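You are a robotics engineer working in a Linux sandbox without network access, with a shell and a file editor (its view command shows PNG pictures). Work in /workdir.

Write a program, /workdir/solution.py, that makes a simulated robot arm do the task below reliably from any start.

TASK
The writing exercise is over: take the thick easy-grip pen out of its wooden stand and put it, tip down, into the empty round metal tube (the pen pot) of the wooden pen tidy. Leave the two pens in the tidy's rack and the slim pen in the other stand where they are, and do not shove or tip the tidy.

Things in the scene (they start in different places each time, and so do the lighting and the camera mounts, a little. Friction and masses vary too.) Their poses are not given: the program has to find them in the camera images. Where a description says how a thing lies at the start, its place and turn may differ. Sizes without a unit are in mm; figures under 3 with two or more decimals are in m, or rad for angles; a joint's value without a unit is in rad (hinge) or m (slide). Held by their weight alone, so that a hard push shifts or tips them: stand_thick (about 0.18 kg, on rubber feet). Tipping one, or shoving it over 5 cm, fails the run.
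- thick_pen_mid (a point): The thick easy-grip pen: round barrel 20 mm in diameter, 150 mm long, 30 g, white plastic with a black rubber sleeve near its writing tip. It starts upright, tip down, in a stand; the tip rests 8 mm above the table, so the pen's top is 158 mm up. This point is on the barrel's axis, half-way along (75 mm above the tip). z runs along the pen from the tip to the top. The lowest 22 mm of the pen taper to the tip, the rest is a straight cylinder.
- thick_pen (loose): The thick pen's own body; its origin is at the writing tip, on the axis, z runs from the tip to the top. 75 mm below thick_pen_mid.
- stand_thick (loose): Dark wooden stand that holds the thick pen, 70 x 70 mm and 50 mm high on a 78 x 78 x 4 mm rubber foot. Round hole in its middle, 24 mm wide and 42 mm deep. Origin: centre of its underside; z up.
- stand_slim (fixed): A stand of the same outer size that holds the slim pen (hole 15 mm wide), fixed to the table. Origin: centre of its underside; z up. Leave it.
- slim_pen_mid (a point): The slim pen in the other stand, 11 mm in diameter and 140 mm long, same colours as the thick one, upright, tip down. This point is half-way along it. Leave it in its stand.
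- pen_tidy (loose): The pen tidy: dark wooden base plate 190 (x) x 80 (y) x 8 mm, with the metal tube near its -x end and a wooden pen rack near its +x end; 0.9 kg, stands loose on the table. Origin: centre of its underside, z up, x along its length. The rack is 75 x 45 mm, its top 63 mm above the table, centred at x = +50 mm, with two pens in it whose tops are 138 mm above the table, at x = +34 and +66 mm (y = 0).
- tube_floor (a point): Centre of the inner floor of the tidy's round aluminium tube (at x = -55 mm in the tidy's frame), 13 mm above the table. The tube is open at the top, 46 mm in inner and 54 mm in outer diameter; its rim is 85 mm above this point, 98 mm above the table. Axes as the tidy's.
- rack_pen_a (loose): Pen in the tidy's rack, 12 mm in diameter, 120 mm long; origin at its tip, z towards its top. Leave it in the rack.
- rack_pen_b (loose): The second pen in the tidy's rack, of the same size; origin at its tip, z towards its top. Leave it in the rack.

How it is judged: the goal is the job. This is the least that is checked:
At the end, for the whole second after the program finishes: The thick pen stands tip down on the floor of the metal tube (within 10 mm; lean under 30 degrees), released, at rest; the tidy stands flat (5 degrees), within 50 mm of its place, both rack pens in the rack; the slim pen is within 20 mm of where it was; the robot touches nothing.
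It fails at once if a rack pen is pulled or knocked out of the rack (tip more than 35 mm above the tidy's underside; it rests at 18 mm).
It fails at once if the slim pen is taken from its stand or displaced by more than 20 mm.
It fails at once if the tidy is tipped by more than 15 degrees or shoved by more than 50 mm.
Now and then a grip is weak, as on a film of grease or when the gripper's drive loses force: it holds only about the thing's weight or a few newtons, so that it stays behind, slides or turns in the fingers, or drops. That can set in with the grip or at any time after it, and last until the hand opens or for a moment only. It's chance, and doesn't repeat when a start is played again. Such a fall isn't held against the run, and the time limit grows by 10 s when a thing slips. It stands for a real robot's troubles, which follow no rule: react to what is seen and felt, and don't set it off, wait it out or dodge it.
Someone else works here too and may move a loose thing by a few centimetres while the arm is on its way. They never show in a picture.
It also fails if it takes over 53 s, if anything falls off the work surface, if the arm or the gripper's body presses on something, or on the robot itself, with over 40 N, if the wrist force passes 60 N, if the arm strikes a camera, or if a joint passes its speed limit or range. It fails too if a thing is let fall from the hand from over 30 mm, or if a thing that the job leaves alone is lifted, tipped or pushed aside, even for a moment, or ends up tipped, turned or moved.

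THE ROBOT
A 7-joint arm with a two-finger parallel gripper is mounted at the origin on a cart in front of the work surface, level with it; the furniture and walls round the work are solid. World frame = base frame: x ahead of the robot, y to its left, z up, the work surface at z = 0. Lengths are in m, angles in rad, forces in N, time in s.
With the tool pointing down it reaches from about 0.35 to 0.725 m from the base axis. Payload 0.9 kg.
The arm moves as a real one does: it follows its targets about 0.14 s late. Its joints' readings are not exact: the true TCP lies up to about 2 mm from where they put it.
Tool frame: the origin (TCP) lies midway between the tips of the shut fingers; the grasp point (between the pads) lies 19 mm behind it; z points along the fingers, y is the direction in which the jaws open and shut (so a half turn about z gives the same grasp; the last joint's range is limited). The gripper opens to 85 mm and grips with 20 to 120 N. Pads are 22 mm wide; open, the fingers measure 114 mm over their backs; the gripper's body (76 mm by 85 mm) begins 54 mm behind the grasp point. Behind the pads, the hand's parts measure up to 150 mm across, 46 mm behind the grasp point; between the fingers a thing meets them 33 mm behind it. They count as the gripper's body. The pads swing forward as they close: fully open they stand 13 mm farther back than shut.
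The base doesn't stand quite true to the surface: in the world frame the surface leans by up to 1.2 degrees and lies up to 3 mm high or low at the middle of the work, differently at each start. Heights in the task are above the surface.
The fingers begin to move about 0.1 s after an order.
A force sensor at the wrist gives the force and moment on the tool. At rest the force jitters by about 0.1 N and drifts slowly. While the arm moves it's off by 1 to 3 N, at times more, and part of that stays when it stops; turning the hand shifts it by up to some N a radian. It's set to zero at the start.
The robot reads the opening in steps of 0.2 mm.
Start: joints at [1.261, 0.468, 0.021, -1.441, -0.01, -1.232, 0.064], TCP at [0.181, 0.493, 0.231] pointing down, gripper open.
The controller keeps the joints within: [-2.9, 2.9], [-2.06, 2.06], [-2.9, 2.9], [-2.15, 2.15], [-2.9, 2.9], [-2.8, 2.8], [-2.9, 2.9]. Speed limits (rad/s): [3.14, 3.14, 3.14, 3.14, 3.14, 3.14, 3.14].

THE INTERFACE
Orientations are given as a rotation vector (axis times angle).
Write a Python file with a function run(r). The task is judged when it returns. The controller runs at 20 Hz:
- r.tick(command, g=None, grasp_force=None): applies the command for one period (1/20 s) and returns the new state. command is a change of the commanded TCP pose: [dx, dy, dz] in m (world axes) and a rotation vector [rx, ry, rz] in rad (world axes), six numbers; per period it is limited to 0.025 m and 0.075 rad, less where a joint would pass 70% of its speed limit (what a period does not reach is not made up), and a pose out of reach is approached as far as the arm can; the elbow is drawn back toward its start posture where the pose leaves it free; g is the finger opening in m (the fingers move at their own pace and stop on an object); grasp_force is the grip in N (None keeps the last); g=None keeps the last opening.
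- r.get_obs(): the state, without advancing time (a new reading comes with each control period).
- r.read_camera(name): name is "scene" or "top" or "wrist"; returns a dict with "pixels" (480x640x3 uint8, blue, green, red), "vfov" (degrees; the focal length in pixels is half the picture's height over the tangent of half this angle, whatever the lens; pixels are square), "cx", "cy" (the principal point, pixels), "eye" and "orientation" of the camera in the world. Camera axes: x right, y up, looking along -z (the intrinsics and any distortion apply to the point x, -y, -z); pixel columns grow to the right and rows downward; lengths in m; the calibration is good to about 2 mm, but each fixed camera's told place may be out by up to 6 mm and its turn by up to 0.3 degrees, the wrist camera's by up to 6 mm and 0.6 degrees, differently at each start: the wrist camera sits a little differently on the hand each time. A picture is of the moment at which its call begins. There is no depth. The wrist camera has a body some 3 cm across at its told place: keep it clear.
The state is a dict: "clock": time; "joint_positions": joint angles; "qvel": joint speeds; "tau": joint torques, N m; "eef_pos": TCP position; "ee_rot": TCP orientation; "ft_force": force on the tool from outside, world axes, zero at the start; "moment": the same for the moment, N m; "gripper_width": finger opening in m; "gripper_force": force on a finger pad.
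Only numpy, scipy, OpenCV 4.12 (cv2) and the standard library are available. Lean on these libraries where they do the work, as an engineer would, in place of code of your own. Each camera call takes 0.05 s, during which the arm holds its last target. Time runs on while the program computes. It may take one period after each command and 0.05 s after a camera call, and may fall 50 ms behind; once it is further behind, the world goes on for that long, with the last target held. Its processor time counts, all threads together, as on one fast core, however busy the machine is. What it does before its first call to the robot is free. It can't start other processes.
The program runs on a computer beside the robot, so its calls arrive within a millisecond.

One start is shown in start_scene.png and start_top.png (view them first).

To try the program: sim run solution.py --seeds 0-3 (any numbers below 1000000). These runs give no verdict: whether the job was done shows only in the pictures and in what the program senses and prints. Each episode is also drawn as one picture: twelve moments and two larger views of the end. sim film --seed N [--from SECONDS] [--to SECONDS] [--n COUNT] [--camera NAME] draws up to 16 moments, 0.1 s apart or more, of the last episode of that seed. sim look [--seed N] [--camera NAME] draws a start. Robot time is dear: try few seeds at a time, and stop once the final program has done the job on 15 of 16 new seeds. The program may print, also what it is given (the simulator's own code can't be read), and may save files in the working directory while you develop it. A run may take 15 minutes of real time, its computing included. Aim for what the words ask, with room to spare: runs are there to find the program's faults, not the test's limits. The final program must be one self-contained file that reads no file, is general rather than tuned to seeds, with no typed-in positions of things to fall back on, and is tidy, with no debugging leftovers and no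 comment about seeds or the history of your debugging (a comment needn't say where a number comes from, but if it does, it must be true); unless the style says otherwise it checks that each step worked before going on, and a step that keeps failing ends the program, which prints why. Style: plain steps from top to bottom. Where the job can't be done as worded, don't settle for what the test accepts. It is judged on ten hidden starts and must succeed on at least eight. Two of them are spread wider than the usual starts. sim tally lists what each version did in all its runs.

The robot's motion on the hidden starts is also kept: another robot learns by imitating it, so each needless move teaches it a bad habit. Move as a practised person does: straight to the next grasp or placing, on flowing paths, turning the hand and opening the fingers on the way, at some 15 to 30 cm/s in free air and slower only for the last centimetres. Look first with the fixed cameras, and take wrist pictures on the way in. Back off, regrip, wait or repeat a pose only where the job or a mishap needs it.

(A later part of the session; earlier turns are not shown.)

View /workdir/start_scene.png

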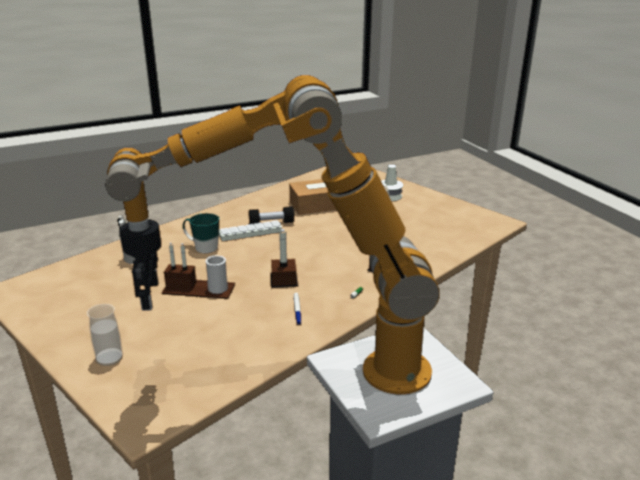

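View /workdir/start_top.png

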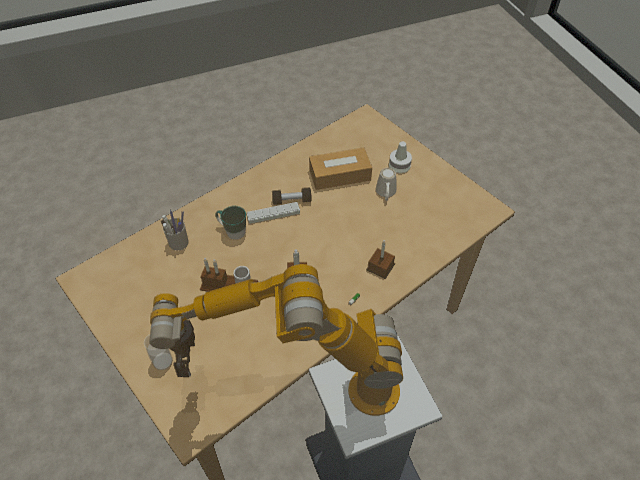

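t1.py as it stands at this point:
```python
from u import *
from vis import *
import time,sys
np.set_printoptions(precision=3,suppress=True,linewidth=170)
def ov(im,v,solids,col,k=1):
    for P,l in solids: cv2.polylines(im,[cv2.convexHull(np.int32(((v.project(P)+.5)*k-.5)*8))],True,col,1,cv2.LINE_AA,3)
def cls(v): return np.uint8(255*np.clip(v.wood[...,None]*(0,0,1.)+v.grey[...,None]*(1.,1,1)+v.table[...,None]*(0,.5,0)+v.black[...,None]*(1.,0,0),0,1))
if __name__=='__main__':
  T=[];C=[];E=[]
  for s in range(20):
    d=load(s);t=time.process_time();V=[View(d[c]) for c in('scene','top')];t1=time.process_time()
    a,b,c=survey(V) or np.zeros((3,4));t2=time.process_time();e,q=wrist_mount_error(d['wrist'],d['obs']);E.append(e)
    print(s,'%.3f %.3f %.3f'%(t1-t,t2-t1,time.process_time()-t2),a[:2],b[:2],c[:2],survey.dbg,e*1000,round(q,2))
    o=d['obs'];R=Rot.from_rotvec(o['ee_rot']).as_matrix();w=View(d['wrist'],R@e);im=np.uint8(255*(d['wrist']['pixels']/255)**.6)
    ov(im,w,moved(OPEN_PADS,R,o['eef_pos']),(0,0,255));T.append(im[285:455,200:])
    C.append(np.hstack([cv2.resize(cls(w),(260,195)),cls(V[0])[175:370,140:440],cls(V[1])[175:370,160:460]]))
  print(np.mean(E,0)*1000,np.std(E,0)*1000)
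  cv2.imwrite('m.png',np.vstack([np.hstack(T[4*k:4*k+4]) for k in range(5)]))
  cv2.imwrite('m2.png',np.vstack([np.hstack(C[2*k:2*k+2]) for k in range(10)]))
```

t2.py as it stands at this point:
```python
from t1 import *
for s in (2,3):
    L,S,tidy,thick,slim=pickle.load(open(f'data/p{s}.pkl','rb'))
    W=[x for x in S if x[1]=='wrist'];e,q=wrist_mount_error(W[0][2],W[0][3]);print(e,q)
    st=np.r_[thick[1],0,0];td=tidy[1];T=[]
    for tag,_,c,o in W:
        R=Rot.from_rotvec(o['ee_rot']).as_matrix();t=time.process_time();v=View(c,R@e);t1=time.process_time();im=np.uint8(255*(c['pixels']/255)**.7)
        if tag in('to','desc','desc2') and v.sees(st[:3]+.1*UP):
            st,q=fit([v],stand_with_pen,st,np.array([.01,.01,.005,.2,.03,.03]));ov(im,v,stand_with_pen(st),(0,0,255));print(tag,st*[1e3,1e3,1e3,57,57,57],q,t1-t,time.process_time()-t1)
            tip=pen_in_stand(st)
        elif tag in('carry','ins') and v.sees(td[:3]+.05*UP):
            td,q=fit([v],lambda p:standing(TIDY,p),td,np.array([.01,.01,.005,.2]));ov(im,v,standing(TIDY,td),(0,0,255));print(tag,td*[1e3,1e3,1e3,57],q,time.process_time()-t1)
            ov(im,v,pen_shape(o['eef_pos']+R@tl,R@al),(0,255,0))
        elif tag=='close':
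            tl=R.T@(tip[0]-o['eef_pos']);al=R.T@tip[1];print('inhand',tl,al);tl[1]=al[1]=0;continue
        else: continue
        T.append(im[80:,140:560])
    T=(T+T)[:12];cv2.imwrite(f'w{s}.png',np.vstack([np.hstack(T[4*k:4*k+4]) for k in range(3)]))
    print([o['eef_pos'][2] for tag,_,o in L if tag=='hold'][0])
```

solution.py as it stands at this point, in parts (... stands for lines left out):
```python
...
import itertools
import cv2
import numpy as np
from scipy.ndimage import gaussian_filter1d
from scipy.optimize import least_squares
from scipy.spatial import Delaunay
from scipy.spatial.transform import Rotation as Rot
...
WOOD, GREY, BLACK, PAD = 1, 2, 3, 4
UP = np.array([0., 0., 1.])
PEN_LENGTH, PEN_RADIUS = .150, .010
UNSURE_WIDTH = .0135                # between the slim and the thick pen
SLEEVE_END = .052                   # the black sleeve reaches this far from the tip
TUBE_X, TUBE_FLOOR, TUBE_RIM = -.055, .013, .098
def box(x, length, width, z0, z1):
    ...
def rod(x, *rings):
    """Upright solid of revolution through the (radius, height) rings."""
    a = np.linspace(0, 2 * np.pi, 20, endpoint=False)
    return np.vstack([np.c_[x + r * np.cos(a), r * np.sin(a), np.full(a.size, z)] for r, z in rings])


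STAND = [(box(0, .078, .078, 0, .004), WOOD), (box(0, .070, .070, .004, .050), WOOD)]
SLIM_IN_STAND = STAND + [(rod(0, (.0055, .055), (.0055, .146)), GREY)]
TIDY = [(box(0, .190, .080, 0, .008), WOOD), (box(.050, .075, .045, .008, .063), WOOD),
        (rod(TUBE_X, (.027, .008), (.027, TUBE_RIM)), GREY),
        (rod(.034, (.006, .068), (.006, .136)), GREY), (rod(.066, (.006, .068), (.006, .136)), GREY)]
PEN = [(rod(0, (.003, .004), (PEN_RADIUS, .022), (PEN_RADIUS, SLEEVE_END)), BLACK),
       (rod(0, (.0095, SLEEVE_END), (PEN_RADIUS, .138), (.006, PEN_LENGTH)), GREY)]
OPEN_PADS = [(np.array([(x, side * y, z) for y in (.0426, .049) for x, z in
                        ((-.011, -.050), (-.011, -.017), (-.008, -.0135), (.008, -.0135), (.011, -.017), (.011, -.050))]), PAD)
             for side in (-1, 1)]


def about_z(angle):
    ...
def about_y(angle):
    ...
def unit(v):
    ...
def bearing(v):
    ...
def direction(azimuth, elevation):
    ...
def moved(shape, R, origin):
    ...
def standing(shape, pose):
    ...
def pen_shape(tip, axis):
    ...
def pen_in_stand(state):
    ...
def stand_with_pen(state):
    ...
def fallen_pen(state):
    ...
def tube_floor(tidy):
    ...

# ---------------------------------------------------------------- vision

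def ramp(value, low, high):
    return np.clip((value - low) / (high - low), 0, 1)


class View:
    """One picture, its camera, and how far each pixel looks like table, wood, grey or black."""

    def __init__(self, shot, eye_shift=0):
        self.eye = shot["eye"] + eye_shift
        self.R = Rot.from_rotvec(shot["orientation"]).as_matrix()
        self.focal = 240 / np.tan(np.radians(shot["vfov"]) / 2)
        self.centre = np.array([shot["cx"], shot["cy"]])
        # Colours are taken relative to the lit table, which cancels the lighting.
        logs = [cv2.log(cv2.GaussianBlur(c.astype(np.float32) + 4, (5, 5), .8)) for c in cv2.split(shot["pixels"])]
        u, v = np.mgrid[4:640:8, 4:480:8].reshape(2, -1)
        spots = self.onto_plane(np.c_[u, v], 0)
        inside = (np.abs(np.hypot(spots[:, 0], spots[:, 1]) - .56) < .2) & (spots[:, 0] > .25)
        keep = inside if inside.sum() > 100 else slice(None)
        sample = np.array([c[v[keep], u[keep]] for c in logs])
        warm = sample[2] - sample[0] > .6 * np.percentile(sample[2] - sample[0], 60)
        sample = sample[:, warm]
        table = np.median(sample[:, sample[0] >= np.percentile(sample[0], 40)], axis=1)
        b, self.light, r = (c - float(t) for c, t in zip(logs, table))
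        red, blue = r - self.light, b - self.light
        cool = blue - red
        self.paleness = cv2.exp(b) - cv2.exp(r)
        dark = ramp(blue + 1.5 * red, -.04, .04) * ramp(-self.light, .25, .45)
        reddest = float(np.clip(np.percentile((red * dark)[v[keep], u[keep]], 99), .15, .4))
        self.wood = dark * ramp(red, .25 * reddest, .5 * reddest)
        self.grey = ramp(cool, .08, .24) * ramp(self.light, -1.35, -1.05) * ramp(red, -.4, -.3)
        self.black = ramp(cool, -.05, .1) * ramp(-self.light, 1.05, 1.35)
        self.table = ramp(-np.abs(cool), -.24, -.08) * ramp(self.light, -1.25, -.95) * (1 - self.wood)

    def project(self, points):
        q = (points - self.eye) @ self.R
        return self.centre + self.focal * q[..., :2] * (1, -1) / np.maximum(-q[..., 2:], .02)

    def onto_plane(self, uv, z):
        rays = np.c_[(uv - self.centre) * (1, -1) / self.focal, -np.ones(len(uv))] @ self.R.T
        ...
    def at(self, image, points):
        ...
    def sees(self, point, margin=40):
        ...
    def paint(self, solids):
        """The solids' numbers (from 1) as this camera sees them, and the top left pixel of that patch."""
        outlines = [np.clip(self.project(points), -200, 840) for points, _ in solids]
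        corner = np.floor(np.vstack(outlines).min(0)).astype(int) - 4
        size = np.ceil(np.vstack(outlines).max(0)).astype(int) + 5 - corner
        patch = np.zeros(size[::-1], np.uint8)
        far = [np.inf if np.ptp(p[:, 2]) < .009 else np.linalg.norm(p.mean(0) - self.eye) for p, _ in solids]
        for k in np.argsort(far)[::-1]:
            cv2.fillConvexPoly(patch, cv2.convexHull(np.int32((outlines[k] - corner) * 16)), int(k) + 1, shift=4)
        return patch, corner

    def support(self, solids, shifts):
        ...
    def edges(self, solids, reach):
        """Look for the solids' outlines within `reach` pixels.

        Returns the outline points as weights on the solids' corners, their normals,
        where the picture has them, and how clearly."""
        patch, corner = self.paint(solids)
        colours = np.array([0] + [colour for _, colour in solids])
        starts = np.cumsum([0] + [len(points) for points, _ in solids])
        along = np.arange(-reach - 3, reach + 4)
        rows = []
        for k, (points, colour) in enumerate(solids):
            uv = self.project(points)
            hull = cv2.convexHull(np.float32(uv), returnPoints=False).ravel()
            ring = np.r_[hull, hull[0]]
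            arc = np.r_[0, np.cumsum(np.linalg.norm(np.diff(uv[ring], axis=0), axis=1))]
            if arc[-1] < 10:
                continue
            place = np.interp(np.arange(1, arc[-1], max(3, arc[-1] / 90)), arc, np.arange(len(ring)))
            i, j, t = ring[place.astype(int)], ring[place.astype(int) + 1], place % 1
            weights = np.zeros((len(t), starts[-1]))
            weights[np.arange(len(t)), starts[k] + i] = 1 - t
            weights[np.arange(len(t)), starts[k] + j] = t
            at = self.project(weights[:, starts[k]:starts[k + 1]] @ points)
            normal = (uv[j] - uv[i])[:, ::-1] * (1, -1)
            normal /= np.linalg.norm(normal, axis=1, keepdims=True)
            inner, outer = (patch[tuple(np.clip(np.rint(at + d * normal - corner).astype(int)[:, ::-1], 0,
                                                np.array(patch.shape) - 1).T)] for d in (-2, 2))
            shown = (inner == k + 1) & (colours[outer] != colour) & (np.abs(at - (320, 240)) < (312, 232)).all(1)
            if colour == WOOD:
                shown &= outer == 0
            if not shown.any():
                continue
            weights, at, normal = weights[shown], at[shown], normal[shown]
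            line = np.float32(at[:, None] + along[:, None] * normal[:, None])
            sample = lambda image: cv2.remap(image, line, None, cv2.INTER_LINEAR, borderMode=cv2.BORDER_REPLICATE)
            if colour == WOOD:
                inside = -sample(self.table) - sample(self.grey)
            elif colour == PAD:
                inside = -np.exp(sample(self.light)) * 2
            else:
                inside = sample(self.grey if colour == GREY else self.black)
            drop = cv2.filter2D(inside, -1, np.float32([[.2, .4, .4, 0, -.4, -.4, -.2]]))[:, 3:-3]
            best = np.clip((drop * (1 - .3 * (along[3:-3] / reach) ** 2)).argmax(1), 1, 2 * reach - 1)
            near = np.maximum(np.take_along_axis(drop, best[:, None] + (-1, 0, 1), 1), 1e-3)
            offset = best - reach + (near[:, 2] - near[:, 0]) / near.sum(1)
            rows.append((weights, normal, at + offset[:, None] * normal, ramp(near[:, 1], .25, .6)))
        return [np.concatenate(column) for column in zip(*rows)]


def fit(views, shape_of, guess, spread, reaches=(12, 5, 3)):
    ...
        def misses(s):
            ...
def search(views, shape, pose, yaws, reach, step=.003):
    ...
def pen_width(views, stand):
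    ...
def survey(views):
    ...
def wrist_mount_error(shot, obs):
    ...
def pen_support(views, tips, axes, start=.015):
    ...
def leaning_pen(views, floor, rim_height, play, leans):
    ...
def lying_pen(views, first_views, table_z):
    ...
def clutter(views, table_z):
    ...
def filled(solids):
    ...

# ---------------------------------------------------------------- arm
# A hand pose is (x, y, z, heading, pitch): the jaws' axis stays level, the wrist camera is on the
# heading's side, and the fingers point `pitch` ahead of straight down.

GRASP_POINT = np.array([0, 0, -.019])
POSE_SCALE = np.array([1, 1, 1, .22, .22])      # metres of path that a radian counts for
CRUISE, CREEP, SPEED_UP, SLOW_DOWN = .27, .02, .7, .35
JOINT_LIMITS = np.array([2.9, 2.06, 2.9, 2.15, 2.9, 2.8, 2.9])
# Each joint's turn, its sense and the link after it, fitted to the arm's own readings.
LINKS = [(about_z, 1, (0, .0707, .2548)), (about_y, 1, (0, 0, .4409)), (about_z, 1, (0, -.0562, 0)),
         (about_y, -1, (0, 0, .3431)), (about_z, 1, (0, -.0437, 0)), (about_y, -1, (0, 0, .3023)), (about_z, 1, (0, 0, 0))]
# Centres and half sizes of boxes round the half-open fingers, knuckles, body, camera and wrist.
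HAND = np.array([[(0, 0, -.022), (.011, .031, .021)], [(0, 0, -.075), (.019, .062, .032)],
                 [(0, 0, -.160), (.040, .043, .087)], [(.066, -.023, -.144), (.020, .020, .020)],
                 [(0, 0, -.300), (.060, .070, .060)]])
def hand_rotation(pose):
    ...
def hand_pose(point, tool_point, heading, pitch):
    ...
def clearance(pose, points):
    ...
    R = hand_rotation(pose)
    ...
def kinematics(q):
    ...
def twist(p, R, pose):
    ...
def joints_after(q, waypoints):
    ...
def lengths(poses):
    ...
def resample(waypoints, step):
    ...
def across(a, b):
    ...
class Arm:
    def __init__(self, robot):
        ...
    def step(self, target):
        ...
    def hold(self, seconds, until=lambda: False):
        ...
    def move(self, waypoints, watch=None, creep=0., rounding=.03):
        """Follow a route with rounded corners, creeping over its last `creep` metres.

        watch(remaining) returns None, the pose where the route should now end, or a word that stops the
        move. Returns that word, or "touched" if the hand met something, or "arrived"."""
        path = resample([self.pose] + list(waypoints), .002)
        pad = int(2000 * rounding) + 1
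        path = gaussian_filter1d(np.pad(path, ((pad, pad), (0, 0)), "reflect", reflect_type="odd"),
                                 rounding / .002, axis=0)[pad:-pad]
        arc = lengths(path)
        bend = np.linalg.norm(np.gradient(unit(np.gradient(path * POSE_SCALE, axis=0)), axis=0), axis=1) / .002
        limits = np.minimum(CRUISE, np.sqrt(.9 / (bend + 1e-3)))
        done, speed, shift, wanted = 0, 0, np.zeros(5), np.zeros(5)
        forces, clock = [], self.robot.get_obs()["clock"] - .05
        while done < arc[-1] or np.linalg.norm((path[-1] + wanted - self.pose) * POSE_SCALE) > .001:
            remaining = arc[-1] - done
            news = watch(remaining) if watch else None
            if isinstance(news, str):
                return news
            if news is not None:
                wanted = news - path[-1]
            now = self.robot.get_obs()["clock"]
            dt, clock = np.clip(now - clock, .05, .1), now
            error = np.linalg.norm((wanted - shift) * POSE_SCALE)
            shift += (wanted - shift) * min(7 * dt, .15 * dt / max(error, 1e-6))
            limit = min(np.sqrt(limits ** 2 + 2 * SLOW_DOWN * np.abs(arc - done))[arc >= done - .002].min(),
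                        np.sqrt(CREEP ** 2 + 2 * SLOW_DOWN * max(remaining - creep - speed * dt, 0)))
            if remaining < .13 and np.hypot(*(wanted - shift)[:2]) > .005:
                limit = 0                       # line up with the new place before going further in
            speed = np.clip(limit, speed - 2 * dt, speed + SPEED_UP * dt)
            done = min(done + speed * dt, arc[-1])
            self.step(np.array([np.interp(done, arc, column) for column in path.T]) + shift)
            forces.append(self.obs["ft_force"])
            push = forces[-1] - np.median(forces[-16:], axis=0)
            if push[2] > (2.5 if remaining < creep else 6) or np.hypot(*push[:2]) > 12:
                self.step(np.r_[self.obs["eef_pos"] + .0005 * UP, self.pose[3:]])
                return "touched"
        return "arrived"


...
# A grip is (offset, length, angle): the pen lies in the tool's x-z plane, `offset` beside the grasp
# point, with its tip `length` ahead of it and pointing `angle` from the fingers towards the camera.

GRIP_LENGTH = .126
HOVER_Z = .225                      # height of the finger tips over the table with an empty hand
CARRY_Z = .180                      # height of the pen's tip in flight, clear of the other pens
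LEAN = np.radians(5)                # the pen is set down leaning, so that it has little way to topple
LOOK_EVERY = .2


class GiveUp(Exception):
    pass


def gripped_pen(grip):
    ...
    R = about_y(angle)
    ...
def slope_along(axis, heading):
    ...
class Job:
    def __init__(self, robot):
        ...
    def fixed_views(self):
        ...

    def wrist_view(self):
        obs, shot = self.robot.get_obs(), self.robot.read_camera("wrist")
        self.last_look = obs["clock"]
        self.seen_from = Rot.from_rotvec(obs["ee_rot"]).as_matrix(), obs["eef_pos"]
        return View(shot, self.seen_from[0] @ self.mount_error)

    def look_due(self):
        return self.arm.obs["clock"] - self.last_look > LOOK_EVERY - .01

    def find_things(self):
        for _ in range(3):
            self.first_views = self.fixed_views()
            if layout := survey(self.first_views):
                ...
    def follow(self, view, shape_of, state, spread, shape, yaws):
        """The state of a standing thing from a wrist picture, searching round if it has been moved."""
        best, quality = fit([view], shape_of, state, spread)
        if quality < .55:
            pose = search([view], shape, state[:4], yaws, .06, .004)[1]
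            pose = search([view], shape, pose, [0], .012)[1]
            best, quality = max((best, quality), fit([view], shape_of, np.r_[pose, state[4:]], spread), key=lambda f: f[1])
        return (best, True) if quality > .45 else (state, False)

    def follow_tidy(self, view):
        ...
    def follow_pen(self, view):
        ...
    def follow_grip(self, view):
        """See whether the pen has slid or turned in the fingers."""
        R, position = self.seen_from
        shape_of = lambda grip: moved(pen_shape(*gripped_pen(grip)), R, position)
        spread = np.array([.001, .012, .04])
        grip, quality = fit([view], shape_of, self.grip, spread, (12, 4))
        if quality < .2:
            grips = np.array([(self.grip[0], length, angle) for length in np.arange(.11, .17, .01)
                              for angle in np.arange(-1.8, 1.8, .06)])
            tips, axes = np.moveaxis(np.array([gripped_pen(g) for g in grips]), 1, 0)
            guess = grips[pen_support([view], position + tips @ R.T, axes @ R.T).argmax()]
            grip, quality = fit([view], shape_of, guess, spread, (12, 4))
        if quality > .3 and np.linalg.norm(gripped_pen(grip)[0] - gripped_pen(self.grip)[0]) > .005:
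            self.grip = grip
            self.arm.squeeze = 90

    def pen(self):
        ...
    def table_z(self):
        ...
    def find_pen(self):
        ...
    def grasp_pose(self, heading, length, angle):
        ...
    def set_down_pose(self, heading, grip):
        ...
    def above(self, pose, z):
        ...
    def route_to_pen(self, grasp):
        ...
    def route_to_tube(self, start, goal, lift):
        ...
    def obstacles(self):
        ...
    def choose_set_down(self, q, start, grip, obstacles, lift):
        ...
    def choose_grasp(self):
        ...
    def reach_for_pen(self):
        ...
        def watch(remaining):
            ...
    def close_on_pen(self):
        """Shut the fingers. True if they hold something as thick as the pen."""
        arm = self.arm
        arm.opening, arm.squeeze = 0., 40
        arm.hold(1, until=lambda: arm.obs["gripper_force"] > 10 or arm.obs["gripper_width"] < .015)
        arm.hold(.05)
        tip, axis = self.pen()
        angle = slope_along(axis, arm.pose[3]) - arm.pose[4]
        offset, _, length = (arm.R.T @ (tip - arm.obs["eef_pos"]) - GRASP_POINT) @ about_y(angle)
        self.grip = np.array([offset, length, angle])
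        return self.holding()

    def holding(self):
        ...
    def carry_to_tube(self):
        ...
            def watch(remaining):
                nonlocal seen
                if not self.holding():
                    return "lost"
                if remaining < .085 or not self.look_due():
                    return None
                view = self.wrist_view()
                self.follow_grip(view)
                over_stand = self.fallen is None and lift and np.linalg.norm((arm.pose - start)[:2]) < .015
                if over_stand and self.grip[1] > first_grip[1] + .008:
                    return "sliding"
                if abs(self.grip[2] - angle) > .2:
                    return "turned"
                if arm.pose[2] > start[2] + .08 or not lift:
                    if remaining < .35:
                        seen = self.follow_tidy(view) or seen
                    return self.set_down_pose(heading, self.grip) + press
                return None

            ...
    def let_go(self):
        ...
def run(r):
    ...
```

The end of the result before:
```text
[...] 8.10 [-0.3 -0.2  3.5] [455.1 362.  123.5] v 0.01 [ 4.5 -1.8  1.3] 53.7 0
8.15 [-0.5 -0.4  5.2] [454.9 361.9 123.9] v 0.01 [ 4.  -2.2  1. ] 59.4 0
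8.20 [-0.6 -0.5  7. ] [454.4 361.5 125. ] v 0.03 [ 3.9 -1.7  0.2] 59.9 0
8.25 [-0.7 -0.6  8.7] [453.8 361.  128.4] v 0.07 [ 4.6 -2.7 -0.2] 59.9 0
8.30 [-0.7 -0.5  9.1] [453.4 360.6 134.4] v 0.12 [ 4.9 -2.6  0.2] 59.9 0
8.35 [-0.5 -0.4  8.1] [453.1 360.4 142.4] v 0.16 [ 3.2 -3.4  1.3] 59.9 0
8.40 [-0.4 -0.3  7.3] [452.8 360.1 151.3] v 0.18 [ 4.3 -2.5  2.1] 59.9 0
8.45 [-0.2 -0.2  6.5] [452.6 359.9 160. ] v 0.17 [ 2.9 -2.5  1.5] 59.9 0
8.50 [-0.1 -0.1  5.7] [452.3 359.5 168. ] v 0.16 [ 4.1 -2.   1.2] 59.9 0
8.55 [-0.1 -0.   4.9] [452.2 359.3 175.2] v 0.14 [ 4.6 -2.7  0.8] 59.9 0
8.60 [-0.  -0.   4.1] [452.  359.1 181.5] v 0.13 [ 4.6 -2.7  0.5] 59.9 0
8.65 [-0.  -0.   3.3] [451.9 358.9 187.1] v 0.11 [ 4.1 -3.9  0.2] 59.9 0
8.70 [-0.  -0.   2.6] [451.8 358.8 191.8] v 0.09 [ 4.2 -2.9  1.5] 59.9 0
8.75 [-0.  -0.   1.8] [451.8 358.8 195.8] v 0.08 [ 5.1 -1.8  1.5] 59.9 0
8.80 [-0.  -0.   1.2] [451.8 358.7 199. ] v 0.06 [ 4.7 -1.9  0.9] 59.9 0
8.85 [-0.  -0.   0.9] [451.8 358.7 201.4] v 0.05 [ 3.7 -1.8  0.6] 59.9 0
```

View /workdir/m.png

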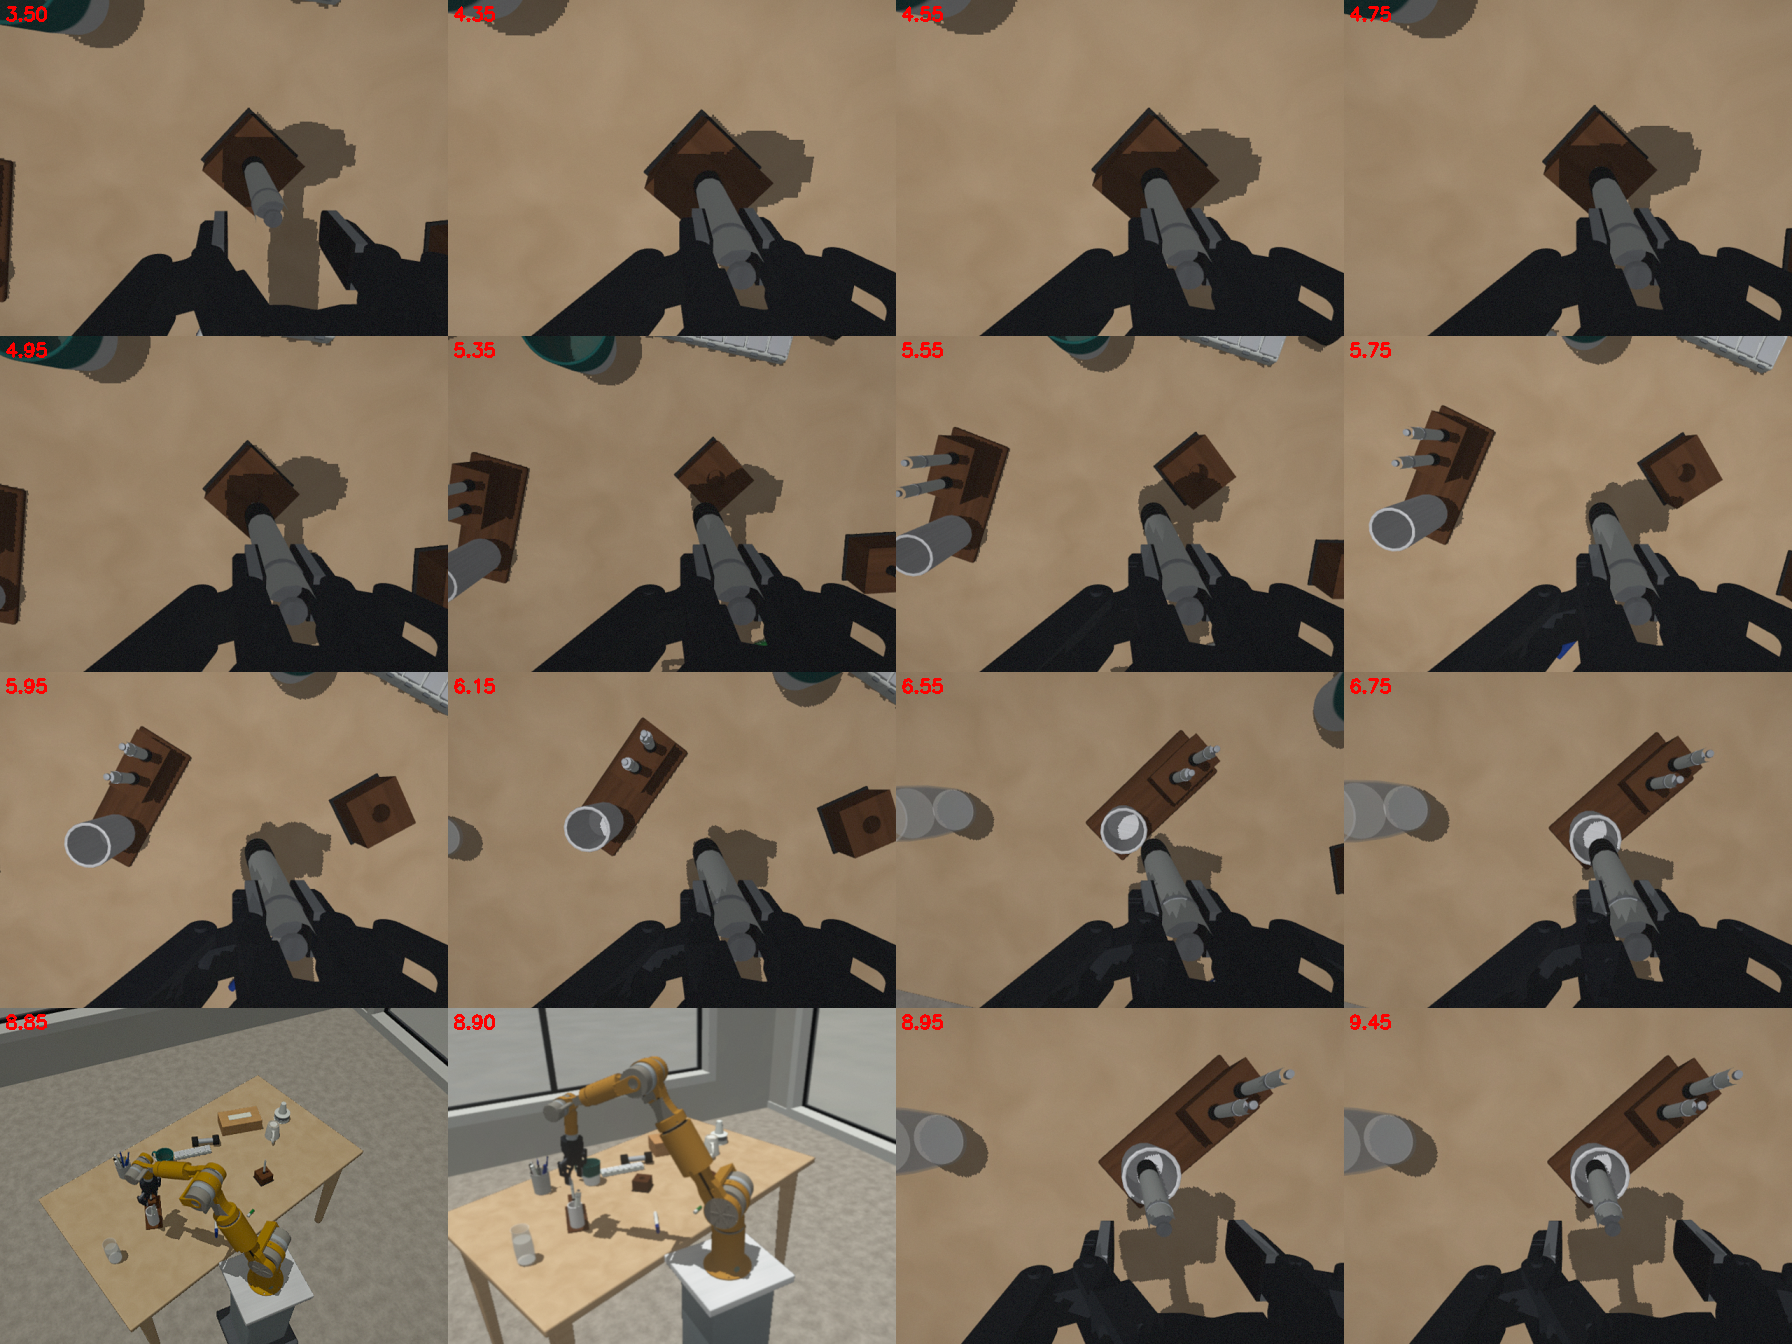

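```bash
cd /workdir; cat > t3.py <<'E'
from t1 import *
L,S,out,J=pickle.load(open('data/a1.pkl','rb'));T=[];C=[]
st=np.array([0.565,-0.259,-0.001,0.995,0.015,-0.011])
for n,c,o in S:
    if n=='wrist' and 3.7<o['clock']<4.5:
        R=Rot.from_rotvec(o['ee_rot']).as_matrix();v=View(c,R@J['mount_error']);im=np.uint8(255*(c['pixels']/255)**.7)
        st,q=fit([v],stand_with_pen,st,np.array([.01,.01,.005,.2,.04,.04]));print(st,q)
        ov(im,v,stand_with_pen(st),(0,0,255));T.append(np.vstack([im[100:400,250:],cls(v)[100:400,250:]]))
cv2.imwrite('m.png',np.hstack(T))
E
python3 t3.py
cat > t4.py <<'E'
from t1 import *
import solution as so
# free the pen's dimensions, pen kept square to the stand
for name in ('p2','p3','a0','a1'):
    D=pickle.load(open(f'data/{name}.pkl','rb'))
    if name[0]=='p':
        W=[x[1:] for x in D[1] if x[1]=='wrist' and x[0] in('desc','desc2')];e=wrist_mount_error(D[1][2][2],D[1][2][3])[0];st=dict(p2=[.5754,.2977,.002,1.0],p3=[.407,-.254,-.005,1.5])[name]
    else:
        W=[x for x in D[1] if x[0]=='wrist' and x[2]['eef_pos'][2]<.215 and x[2]['gripper_width']>.045 and x[2]['clock']<5];e=D[3]['mount_error'];st=D[3]['stand'][:4]
    V=[View(c,Rot.from_rotvec(o['ee_rot']).as_matrix()@e) for n,c,o in W]
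    def sh(s):
        Rt=Rot.from_rotvec([s[4],s[5],0]).as_matrix()@about_z(s[3])
        return moved(STAND+[(rod(0,(s[6],.008+s[7]),(s[8],.135)),GREY),(rod(0,(s[9],.006+s[10]),(s[9],.008+s[10])),GREY)],Rt,s[:3])
    s,q=fit(V,sh,np.r_[st,0,0,.0095,.052,.01,.006,.151],np.array([.01,.01,.005,.2,.02,.02,.002,.005,.002,.002,.005]),(8,5,3,3));print(name,len(V),s*1e3,q)
E
python3 t4.py
```

View /workdir/m.png

```text
[ 0.564 -0.258 -0.002  0.988  0.015 -0.003] 0.7510881423950195
[ 0.554 -0.262 -0.026  0.99   0.026  0.007] 0.7614715099334717
[ 0.555 -0.257 -0.017  0.957  0.024 -0.002] 0.7061097025871277
[ 0.562 -0.258 -0.003  0.979  0.039 -0.   ] 0.7151545286178589
p2 4 [ 575.317  297.817    1.447 1010.531   14.483  -21.54    10.121   50.98    10.814    5.435  150.967] 0.9485630393028259
p3 4 [ 407.681 -253.698   -5.82  1506.873    1.138  -30.183   10.099   52.016   10.511    5.462  149.612] 0.990863025188446
a0 2 [610.05   33.099  -1.285 873.5    18.054 -11.617  10.386  51.011  11.064   5.578 151.015] 0.9777512550354004
a1 2 [ 555.071 -256.681  -11.381  956.804   -1.401   29.527   10.956   39.697   11.578    5.976  153.052] 0.805638313293457
```

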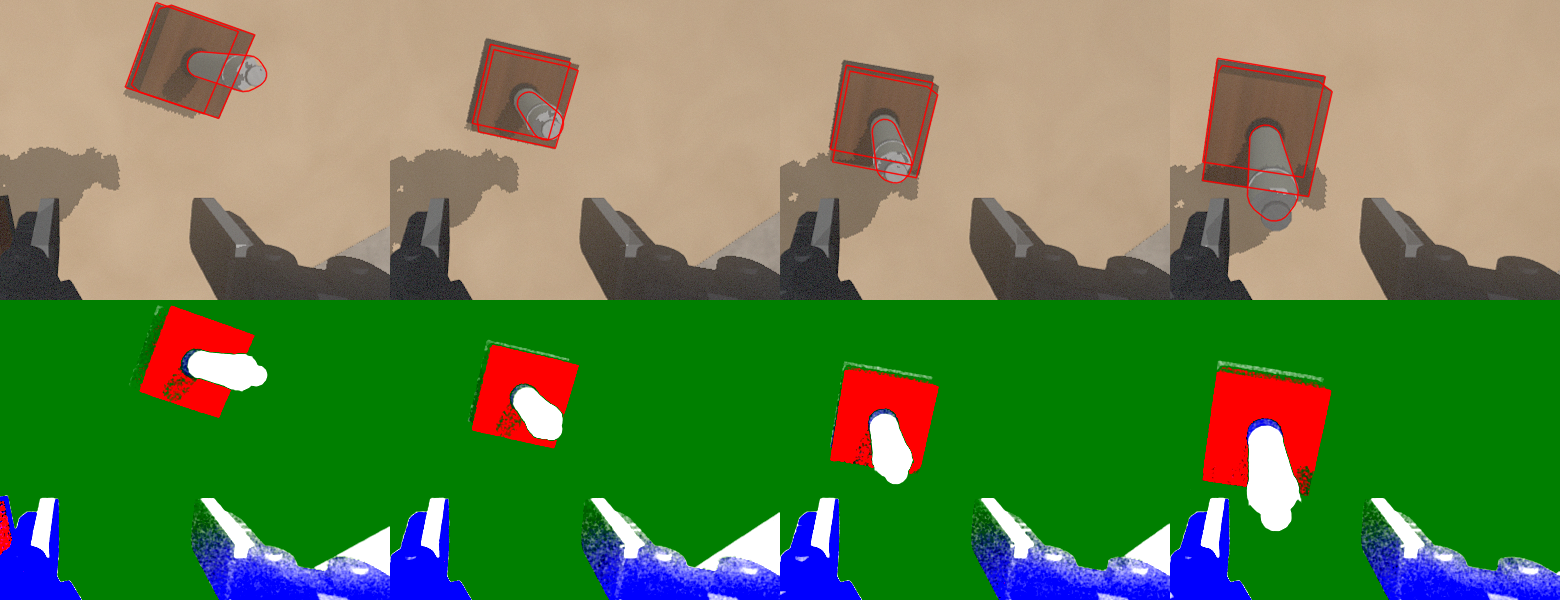

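```bash
cd /workdir; python3 - <<'E'
s=open('solution.py').read()
a=s.index("        # Colours are taken relative");b=s.index("    def project(self")
s=s[:a]+'''        # Colours are taken relative to the lit table, which cancels the lighting.
        image = cv2.GaussianBlur(shot["pixels"].astype(np.float32) + 4, (5, 5), .8)
        u, v = np.mgrid[4:640:8, 4:480:8].reshape(2, -1)
        spots = self.onto_plane(np.c_[u, v], 0)
        work_area = (np.abs(np.hypot(spots[:, 0], spots[:, 1]) - .56) < .2) & (spots[:, 0] > .25)
        sample = image[v, u][work_area if work_area.sum() > 100 else slice(None)]
        warmth = np.log(sample[:, 2] / sample[:, 0])
        warm = sample[warmth >= min(.6 * np.percentile(warmth, 60), warmth.max())]
        table = np.median(warm[warm[:, 0] >= np.percentile(warm[:, 0], 40)], axis=0)
        self.image = cv2.transform(image, np.diag(1 / table))
        self.reddest = float(np.clip(np.percentile(Colours(sample[None] / table, .15).dark_red, 99), .15, .4))
        super().__init__(self.image, self.reddest)

'''+s[b:]
s=s.replace('''class View:
    """One picture, its camera, and how far each pixel looks like table, wood, grey or black."""
''','''class Colours:
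    """How far each pixel looks like table (lit or shaded), wood, grey or black. The lit table is (1, 1, 1)."""

    def __init__(self, image, reddest):
        b, g, r = cv2.split(np.maximum(image, .02))
        self.light, red, blue = cv2.log(g), cv2.log(r / g), cv2.log(b / g)
        cool = blue - red
        dark = ramp(blue + 1.5 * red, -.04, .04) * ramp(-self.light, .25, .45)
        self.paleness, self.dark_red = b - r, red * dark
        self.wood = dark * ramp(red, .25 * reddest, .5 * reddest)
        self.grey = ramp(cool, .08, .24) * ramp(self.light, -1.35, -1.05) * ramp(red, -.4, -.3)
        self.black = ramp(cool, -.05, .1) * ramp(-self.light, 1.05, 1.35)
        self.table = ramp(-np.abs(cool), -.24, -.08) * ramp(self.light, -1.25, -.95) * (1 - self.wood)


class View(Colours):
    """One picture and its camera."""
''')
s=s.replace('''        rows = []
        for k, (points''','''        # Every shape has nearly black parts; whatever they show above that is haze on the lens.
        covered = np.clip(np.argwhere(patch)[::5] + corner[::-1], 0, (479, 639))
        haze = float(np.clip(np.percentile(self.image[(*covered.T, 1)], 3) - .17, 0, .35)) if len(covered) else 0
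        rows = []
        for k, (points''')
a=s.index("            sample = lambda image");b=s.index("            drop = cv2")
s=s[:a]+'''            cut = cv2.remap(self.image, line, None, cv2.INTER_LINEAR, borderMode=cv2.BORDER_REPLICATE)
            seen = Colours((cut - haze) / (1 - haze), self.reddest)
            inside = {WOOD: -seen.table - seen.grey, GREY: seen.grey, BLACK: seen.black, PAD: -2 * cut[..., 1]}[colour]
'''+s[b:]
s=s.replace("""(rod(0, (.0095, SLEEVE_END), (PEN_RADIUS, .138), (.006, PEN_LENGTH)), GREY)]""","""(rod(0, (PEN_RADIUS, SLEEVE_END), (.0105, .136)), GREY), (rod(0, (.0053, .141), (.0053, PEN_LENGTH)), GREY)]""")
s=s.replace("(rod(0, (.003, .004), (PEN_RADIUS, .022), (PEN_RADIUS, SLEEVE_END)), BLACK)","(rod(0, (.003, .004), (PEN_RADIUS, .022), (PEN_RADIUS, SLEEVE_END)), BLACK)")
s=s.replace("np.inf if np.ptp(p[:, 2]) < .009 else np.linalg.norm(p.mean(0) - self.eye) for p, _ in solids]","np.inf if colour == WOOD and np.ptp(p[:, 2]) < .009 else np.linalg.norm(p.mean(0) - self.eye)\n               for p, colour in solids]")
s=s.replace("return (best, True) if quality > .45 else","return (best, True) if quality > .45 and abs(best[2]) < .016 else")
s=s.replace("gripped_pen(self.grip)[0]) > .005","gripped_pen(self.grip)[0]) > .007")
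s=s.replace("CRUISE, CREEP, SPEED_UP, SLOW_DOWN = .27, .02,","CRUISE, CREEP, SPEED_UP, SLOW_DOWN = .27, .016,")
s=s.replace("""    def look_due(self):
        return self.arm.obs["clock"] - self.last_look > LOOK_EVERY - .01""","""    def look_due(self, every=.2):
        return self.arm.obs["clock"] - self.last_look > every - .01""").replace("LOOK_EVERY = .2\n","")
s=s.replace("""                if remaining < .085 or not self.look_due():
                    return None
                view = self.wrist_view()
                self.follow_grip(view)
                over_stand = self.fallen is None and lift and np.linalg.norm((arm.pose - start)[:2]) < .015
""","""                over_stand = self.fallen is None and lift and np.linalg.norm((arm.pose - start)[:2]) < .015
                if remaining < .085 or not self.look_due(.2 if over_stand or remaining < .25 else .45):
                    return None
                view = self.wrist_view()
                self.follow_grip(view)
""")
s=s.replace("""        self.grip = np.array([offset, length, angle])
""","""        self.grip, self.last_look = np.array([offset, length, angle]), arm.obs["clock"] + .1
""")
s=s.replace("""                self.step(np.r_[self.obs["eef_pos"] + .0005 * UP, self.pose[3:]])
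""","""                self.step(np.r_[self.obs["eef_pos"] + .0005 * UP, self.pose[3:]])
                self.hold(.1)
""")
open('solution.py','w').write(s)
E
python3 t3.py; python3 t2.py | grep -v ^carry; cat > t5.py <<'E'
from t1 import *
for name in sys.argv[1:]:
    L,S,out,J=pickle.load(open(f'data/{name}.pkl','rb'));T=[]
    g=np.array([0,.126,0]);print(name)
    for n,c,o in S:
        if n=='wrist' and o['gripper_width']<.022:
            R=Rot.from_rotvec(o['ee_rot']).as_matrix();v=View(c,R@J['mount_error']);im=np.uint8(255*(c['pixels']/255)**.7)
            sh=lambda g:moved(pen_shape(*gripped_pen(g)),R,o['eef_pos'])
            s,q=fit([v],sh,g,np.array([.001,.012,.04]),(12,4));print('  ',s*1e3,gripped_pen(s)[0]*1e3,round(q,2));ov(im,v,sh(s),(0,0,255));T.append(im[220:460,280:450])
    cv2.imwrite('m2.png',cv2.resize(np.hstack(T[::3]),None,fx=2,fy=2))
E
python3 t5.py a0 a1
```

View /workdir/m2.png

```text
[ 0.563 -0.26  -0.003  0.991  0.015 -0.005] 0.9316565990447998
[ 0.56  -0.259 -0.008  0.986  0.029  0.003] 0.985401451587677
[ 0.559 -0.258 -0.008  0.977  0.029  0.003] 0.8850056529045105
[ 0.561 -0.258 -0.005  0.978  0.002  0.008] 0.7620519995689392
[ 0.005 -0.001  0.001] 0.48159968852996826
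to [577.597 296.075  -0.332  57.36   -0.78    0.073] 0.9353907704353333 0.01683117200000006 0.04315118699999987
to [576.074 296.669   1.896  57.169  -1.12   -0.606] 0.9520000219345093 0.017170986 0.043082661999999994
desc [575.288 296.98    0.526  57.328  -1.08   -0.766] 0.9384615421295166 0.017706256000000087 0.0449716699999998
desc [575.021 297.539   1.319  57.302  -1.393  -1.078] 0.9127516746520996 0.0180736640000001 0.047133812
desc2 [574.948 297.741   1.455  57.353  -1.521  -1.187] 0.9245373606681824 0.016374205999999836 0.0455219790000001
desc2 [575.062 298.261   2.989  57.387  -1.784  -1.334] 0.9226519465446472 0.018527587999999984 0.04499970799999997
inhand [-0.005 -0.004  0.109] [-0.039  0.006 -0.999]
ins [526.655 101.754   1.545 285.847] 0.8725099563598633 0.039945917999999914
ins [526.387 102.282   0.928 285.971] 0.8315795660018921 0.043295395999999986
ins [526.097 102.873   0.586 285.985] 0.8295210599899292 0.047261702999999766
ins [525.922 103.216   0.489 286.068] 0.800000011920929 0.05405421099999996
0.12185059768600548
[-0.    -0.     0.004] 0.5434512495994568
to [ 408.154 -255.252   -9.215   85.608   -1.219   -1.164] 0.9440559148788452 0.01961773599999983 0.05419000400000007
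to [ 406.454 -254.089   -7.216   85.792   -0.33    -0.286] 0.9842519760131836 0.019263893999999837 0.049901753000000326
desc [ 406.885 -254.194   -5.831   85.838   -1.476   -0.036] 0.9230769276618958 0.022606388999999893 0.05118968199999996
desc [ 407.071 -253.99    -5.963   85.975   -1.724   -0.025] 0.9047619104385376 0.021893508999999867 0.05860365199999995
desc2 [ 407.143 -253.886   -6.204   85.903   -1.904   -0.008] 0.916084349155426 0.028823355999999745 0.062065843000000065
desc2 [ 407.356 -253.614   -6.046   86.066   -2.268   -0.035] 0.9340659379959106 0.023713792000000122 0.06242323099999991
inhand [ 0.001 -0.008  0.118] [-0.033  0.022 -0.999]
ins [554.32  297.773  -2.417  72.218] 0.8806972503662109 0.0510262560000001
ins [554.139 297.972  -1.93   72.318] 0.8032786846160889 0.04877151200000007
ins [553.971 298.393  -1.753  72.665] 0.7286245226860046 0.051472302000000525
ins [553.801 298.548  -1.246  72.774] 0.700057864189148 0.058601590000000314
0.12857721612276313
a0
   [  1.964 118.642 -26.311] [-1.158  0.    99.652] 0.63
   [  1.69  119.478 -10.158] [  0.476   0.    100.489] 0.64
   [  1.469 120.988  -4.166] [  0.965   0.    101.993] 0.58
   [  1.631 121.02   -7.813] [  0.686   0.    102.029] 0.58
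   [  1.492 120.589  -5.359] [  0.846   0.    101.596] 0.57
   [  1.506 120.258  -3.653] [  1.066   0.    101.263] 0.64
   [  1.616 119.718  -4.895] [  1.029   0.    100.725] 0.68
   [  1.571 120.862  -6.711] [  0.76   0.   101.87] 0.61
   [  1.739 121.63  -11.358] [  0.358   0.    102.642] 0.62
   [  1.523 121.564  -8.9  ] [  0.441   0.    102.572] 0.61
   [  1.564 120.428  -7.623] [  0.646   0.    101.436] 0.63
   [  1.67  120.2    -6.597] [  0.877   0.    101.208] 0.66
   [  1.73  119.039  -6.556] [  0.949   0.    100.047] 0.69
a1
   [  0.917 121.034 -11.676] [ -0.496   0.    102.037] 0.65
   [  0.905 121.297  -4.59 ] [  0.348   0.    102.3  ] 0.74
   [  0.966 121.326   0.586] [  1.037   0.    102.325] 0.77
   [  0.757 121.642   2.001] [  1.001   0.    102.64 ] 0.77
   [  0.83  121.484  -1.598] [  0.636   0.    102.486] 0.76
   [  0.826 121.416  -5.598] [  0.146   0.    102.419] 0.75
   [  0.906 121.372  -2.14 ] [  0.646   0.    102.373] 0.64
   [  0.726 121.62    1.051] [  0.853   0.    102.62 ] 0.64
   [  0.78  121.496  -0.406] [  0.73    0.    102.497] 0.64
   [  0.963 121.348  -0.574] [  0.893   0.    102.348] 0.65
   [  0.724 121.751   2.623] [  1.043   0.    102.749] 0.61
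   [  0.953 121.284  -1.207] [  0.806   0.    102.285] 0.66
   [  0.755 121.674   0.93 ] [  0.868   0.    102.674] 0.63
   [  0.837 121.424  -0.786] [  0.742   0.    102.424] 0.62
   [  0.81  121.494  -0.325] [  0.771   0.    102.494] 0.64
   [  0.781 121.471   0.003] [  0.782   0.    102.471] 0.63
   [  0.975 121.198  -3.186] [  0.589   0.    102.201] 0.65
```

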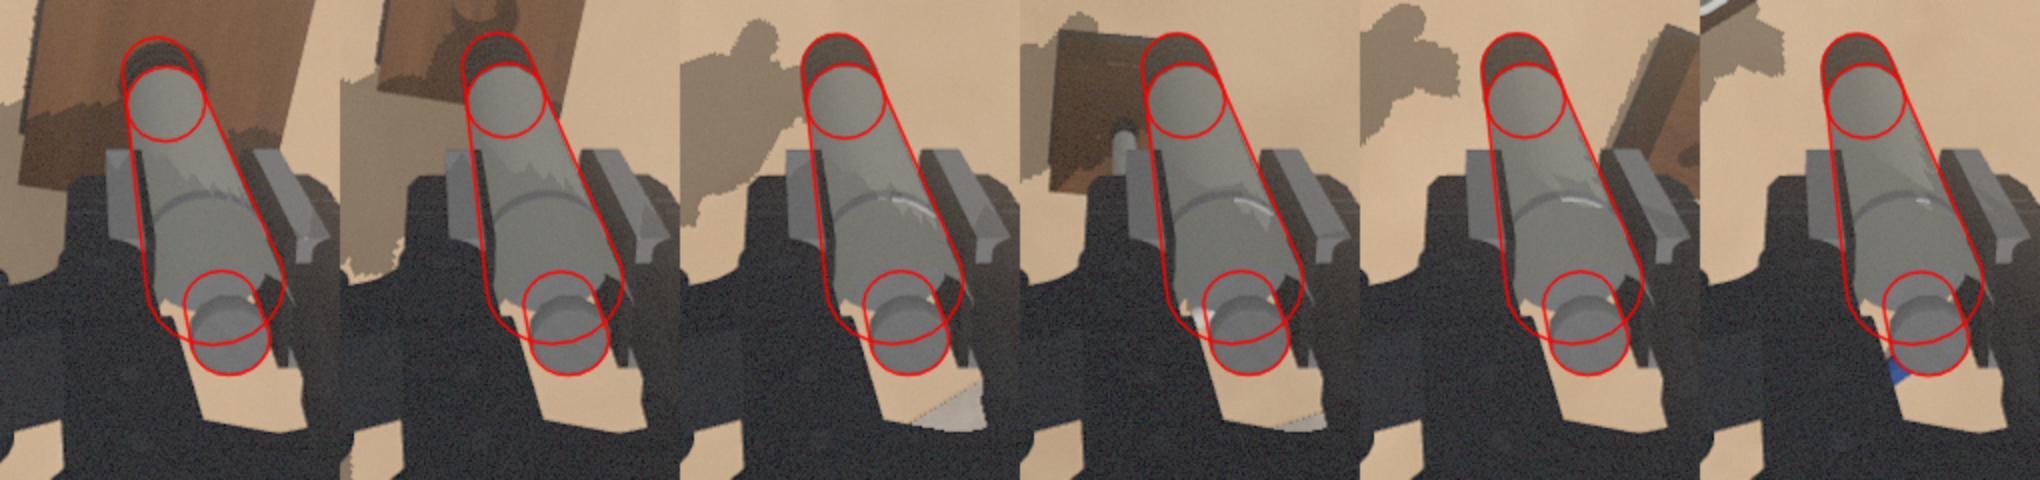

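```bash
cd /workdir; cat > t6.py <<'E'
from t1 import *
for name in ('p2','p3'):
    D=pickle.load(open(f'data/{name}.pkl','rb'));e=wrist_mount_error(D[1][2][2],D[1][2][3])[0]
    st=np.r_[dict(p2=[.5754,.2977,.002,1.0],p3=[.407,-.254,-.005,1.5])[name],0,0];td=dict(p2=[.5265,.102,.001,286/57],p3=[.554,.298,-.002,72.3/57])[name]
    obs=[]
    for tag,n,c,o in D[1]:
        if n!='wrist':continue
        R=Rot.from_rotvec(o['ee_rot']).as_matrix();v=View(c,R@e)
        for k,shape,p in((0,STAND+[(rod(0,(.01,.0595),(.0105,.144)),GREY),(rod(0,(.0053,.149),(.0053,.158)),GREY)] if tag in('to','desc','desc2') else STAND,st[:4]),(1,TIDY[:3],np.array(td))):
            if not v.sees(p[:3]+.03*UP,20):continue
            s,q=fit([v],lambda p:standing(shape,p),p,np.array([.01,.01,.005,.2]))
            if q>.6:
                w,nn,at,cl=v.edges(standing(shape,s),3);obs.append((k,w@np.vstack([P for P,_ in shape]),nn,at,cl,c,R))
    def res(x,free):
        out=[];k1,fs=x[16]*free[0],x[17]*free[1]
        for k,P,nn,at,cl,c,R in obs:
            p=x[4*k:4*k+4];Q=P@(Rot.from_rotvec([x[8],x[9],0]).as_matrix()@about_z(p[3])).T+p[:3]
            q=(Q-c['eye']-R@x[10:13])@(Rot.from_rotvec(c['orientation'])*Rot.from_rotvec(x[13:16])).as_matrix()
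            u=q[:,:2]*(1,-1)/-q[:,2:];u=u*(1+k1*(u**2).sum(1,keepdims=True))*(1+fs)
            out.append(cl*(((c['cx'],c['cy'])+u*240/np.tan(np.radians(c['vfov'])/2)-at)*nn).sum(1))
        return np.r_[np.concatenate(out),x[10:13]/.002,x[13:16]/.003,x[16:]]
    for free in((0,0),(1,0),(1,1)):
        r=least_squares(res,np.r_[st[:4],td,0,0,e,np.zeros(5)],loss='soft_l1',f_scale=.5,args=(free,),x_scale='jac')
        print(name,len(obs),round(r.cost),'z',r.x[[2,6]]*1e3,'tilt',r.x[8:10]*1e3,'e',e*1e3,r.x[10:13]*1e3,'rot',r.x[13:16]*1e3,r.x[16:])
E
python3 t6.py
```

```text
p2 50 860 z [4.813 0.772] tilt [14.6    2.679] e [ 4.667 -0.931  1.102] [ 7.854 -2.233 -0.658] rot [-1.376 15.816  2.224] [0. 0.]
p2 50 859 z [5.033 0.936] tilt [14.212  2.952] e [ 4.667 -0.931  1.102] [ 7.67  -2.2   -0.676] rot [-1.293 15.835  2.125] [-0.002  0.   ]
p2 50 847 z [5.645 1.824] tilt [13.754  2.82 ] e [ 4.667 -0.931  1.102] [ 8.11  -1.95  -0.351] rot [-1.912 15.926  2.171] [-0.002 -0.004]
p3 29 767 z [-0.952  5.127] tilt [  5.961 -10.91 ] e [-0.447 -0.403  4.07 ] [ 3.742  0.429 -1.922] rot [ -1.142   9.24  -11.422] [0. 0.]
p3 29 764 z [-1.635  4.578] tilt [  5.707 -11.243] e [-0.447 -0.403  4.07 ] [ 3.461  0.277 -1.619] rot [ -1.125   9.037 -11.365] [0.005 0.   ]
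p3 29 743 z [0.756 6.466] tilt [  5.134 -10.819] e [-0.447 -0.403  4.07 ] [ 4.363  0.677 -1.243] rot [ -3.085   9.033 -11.955] [ 0.008 -0.011]
```

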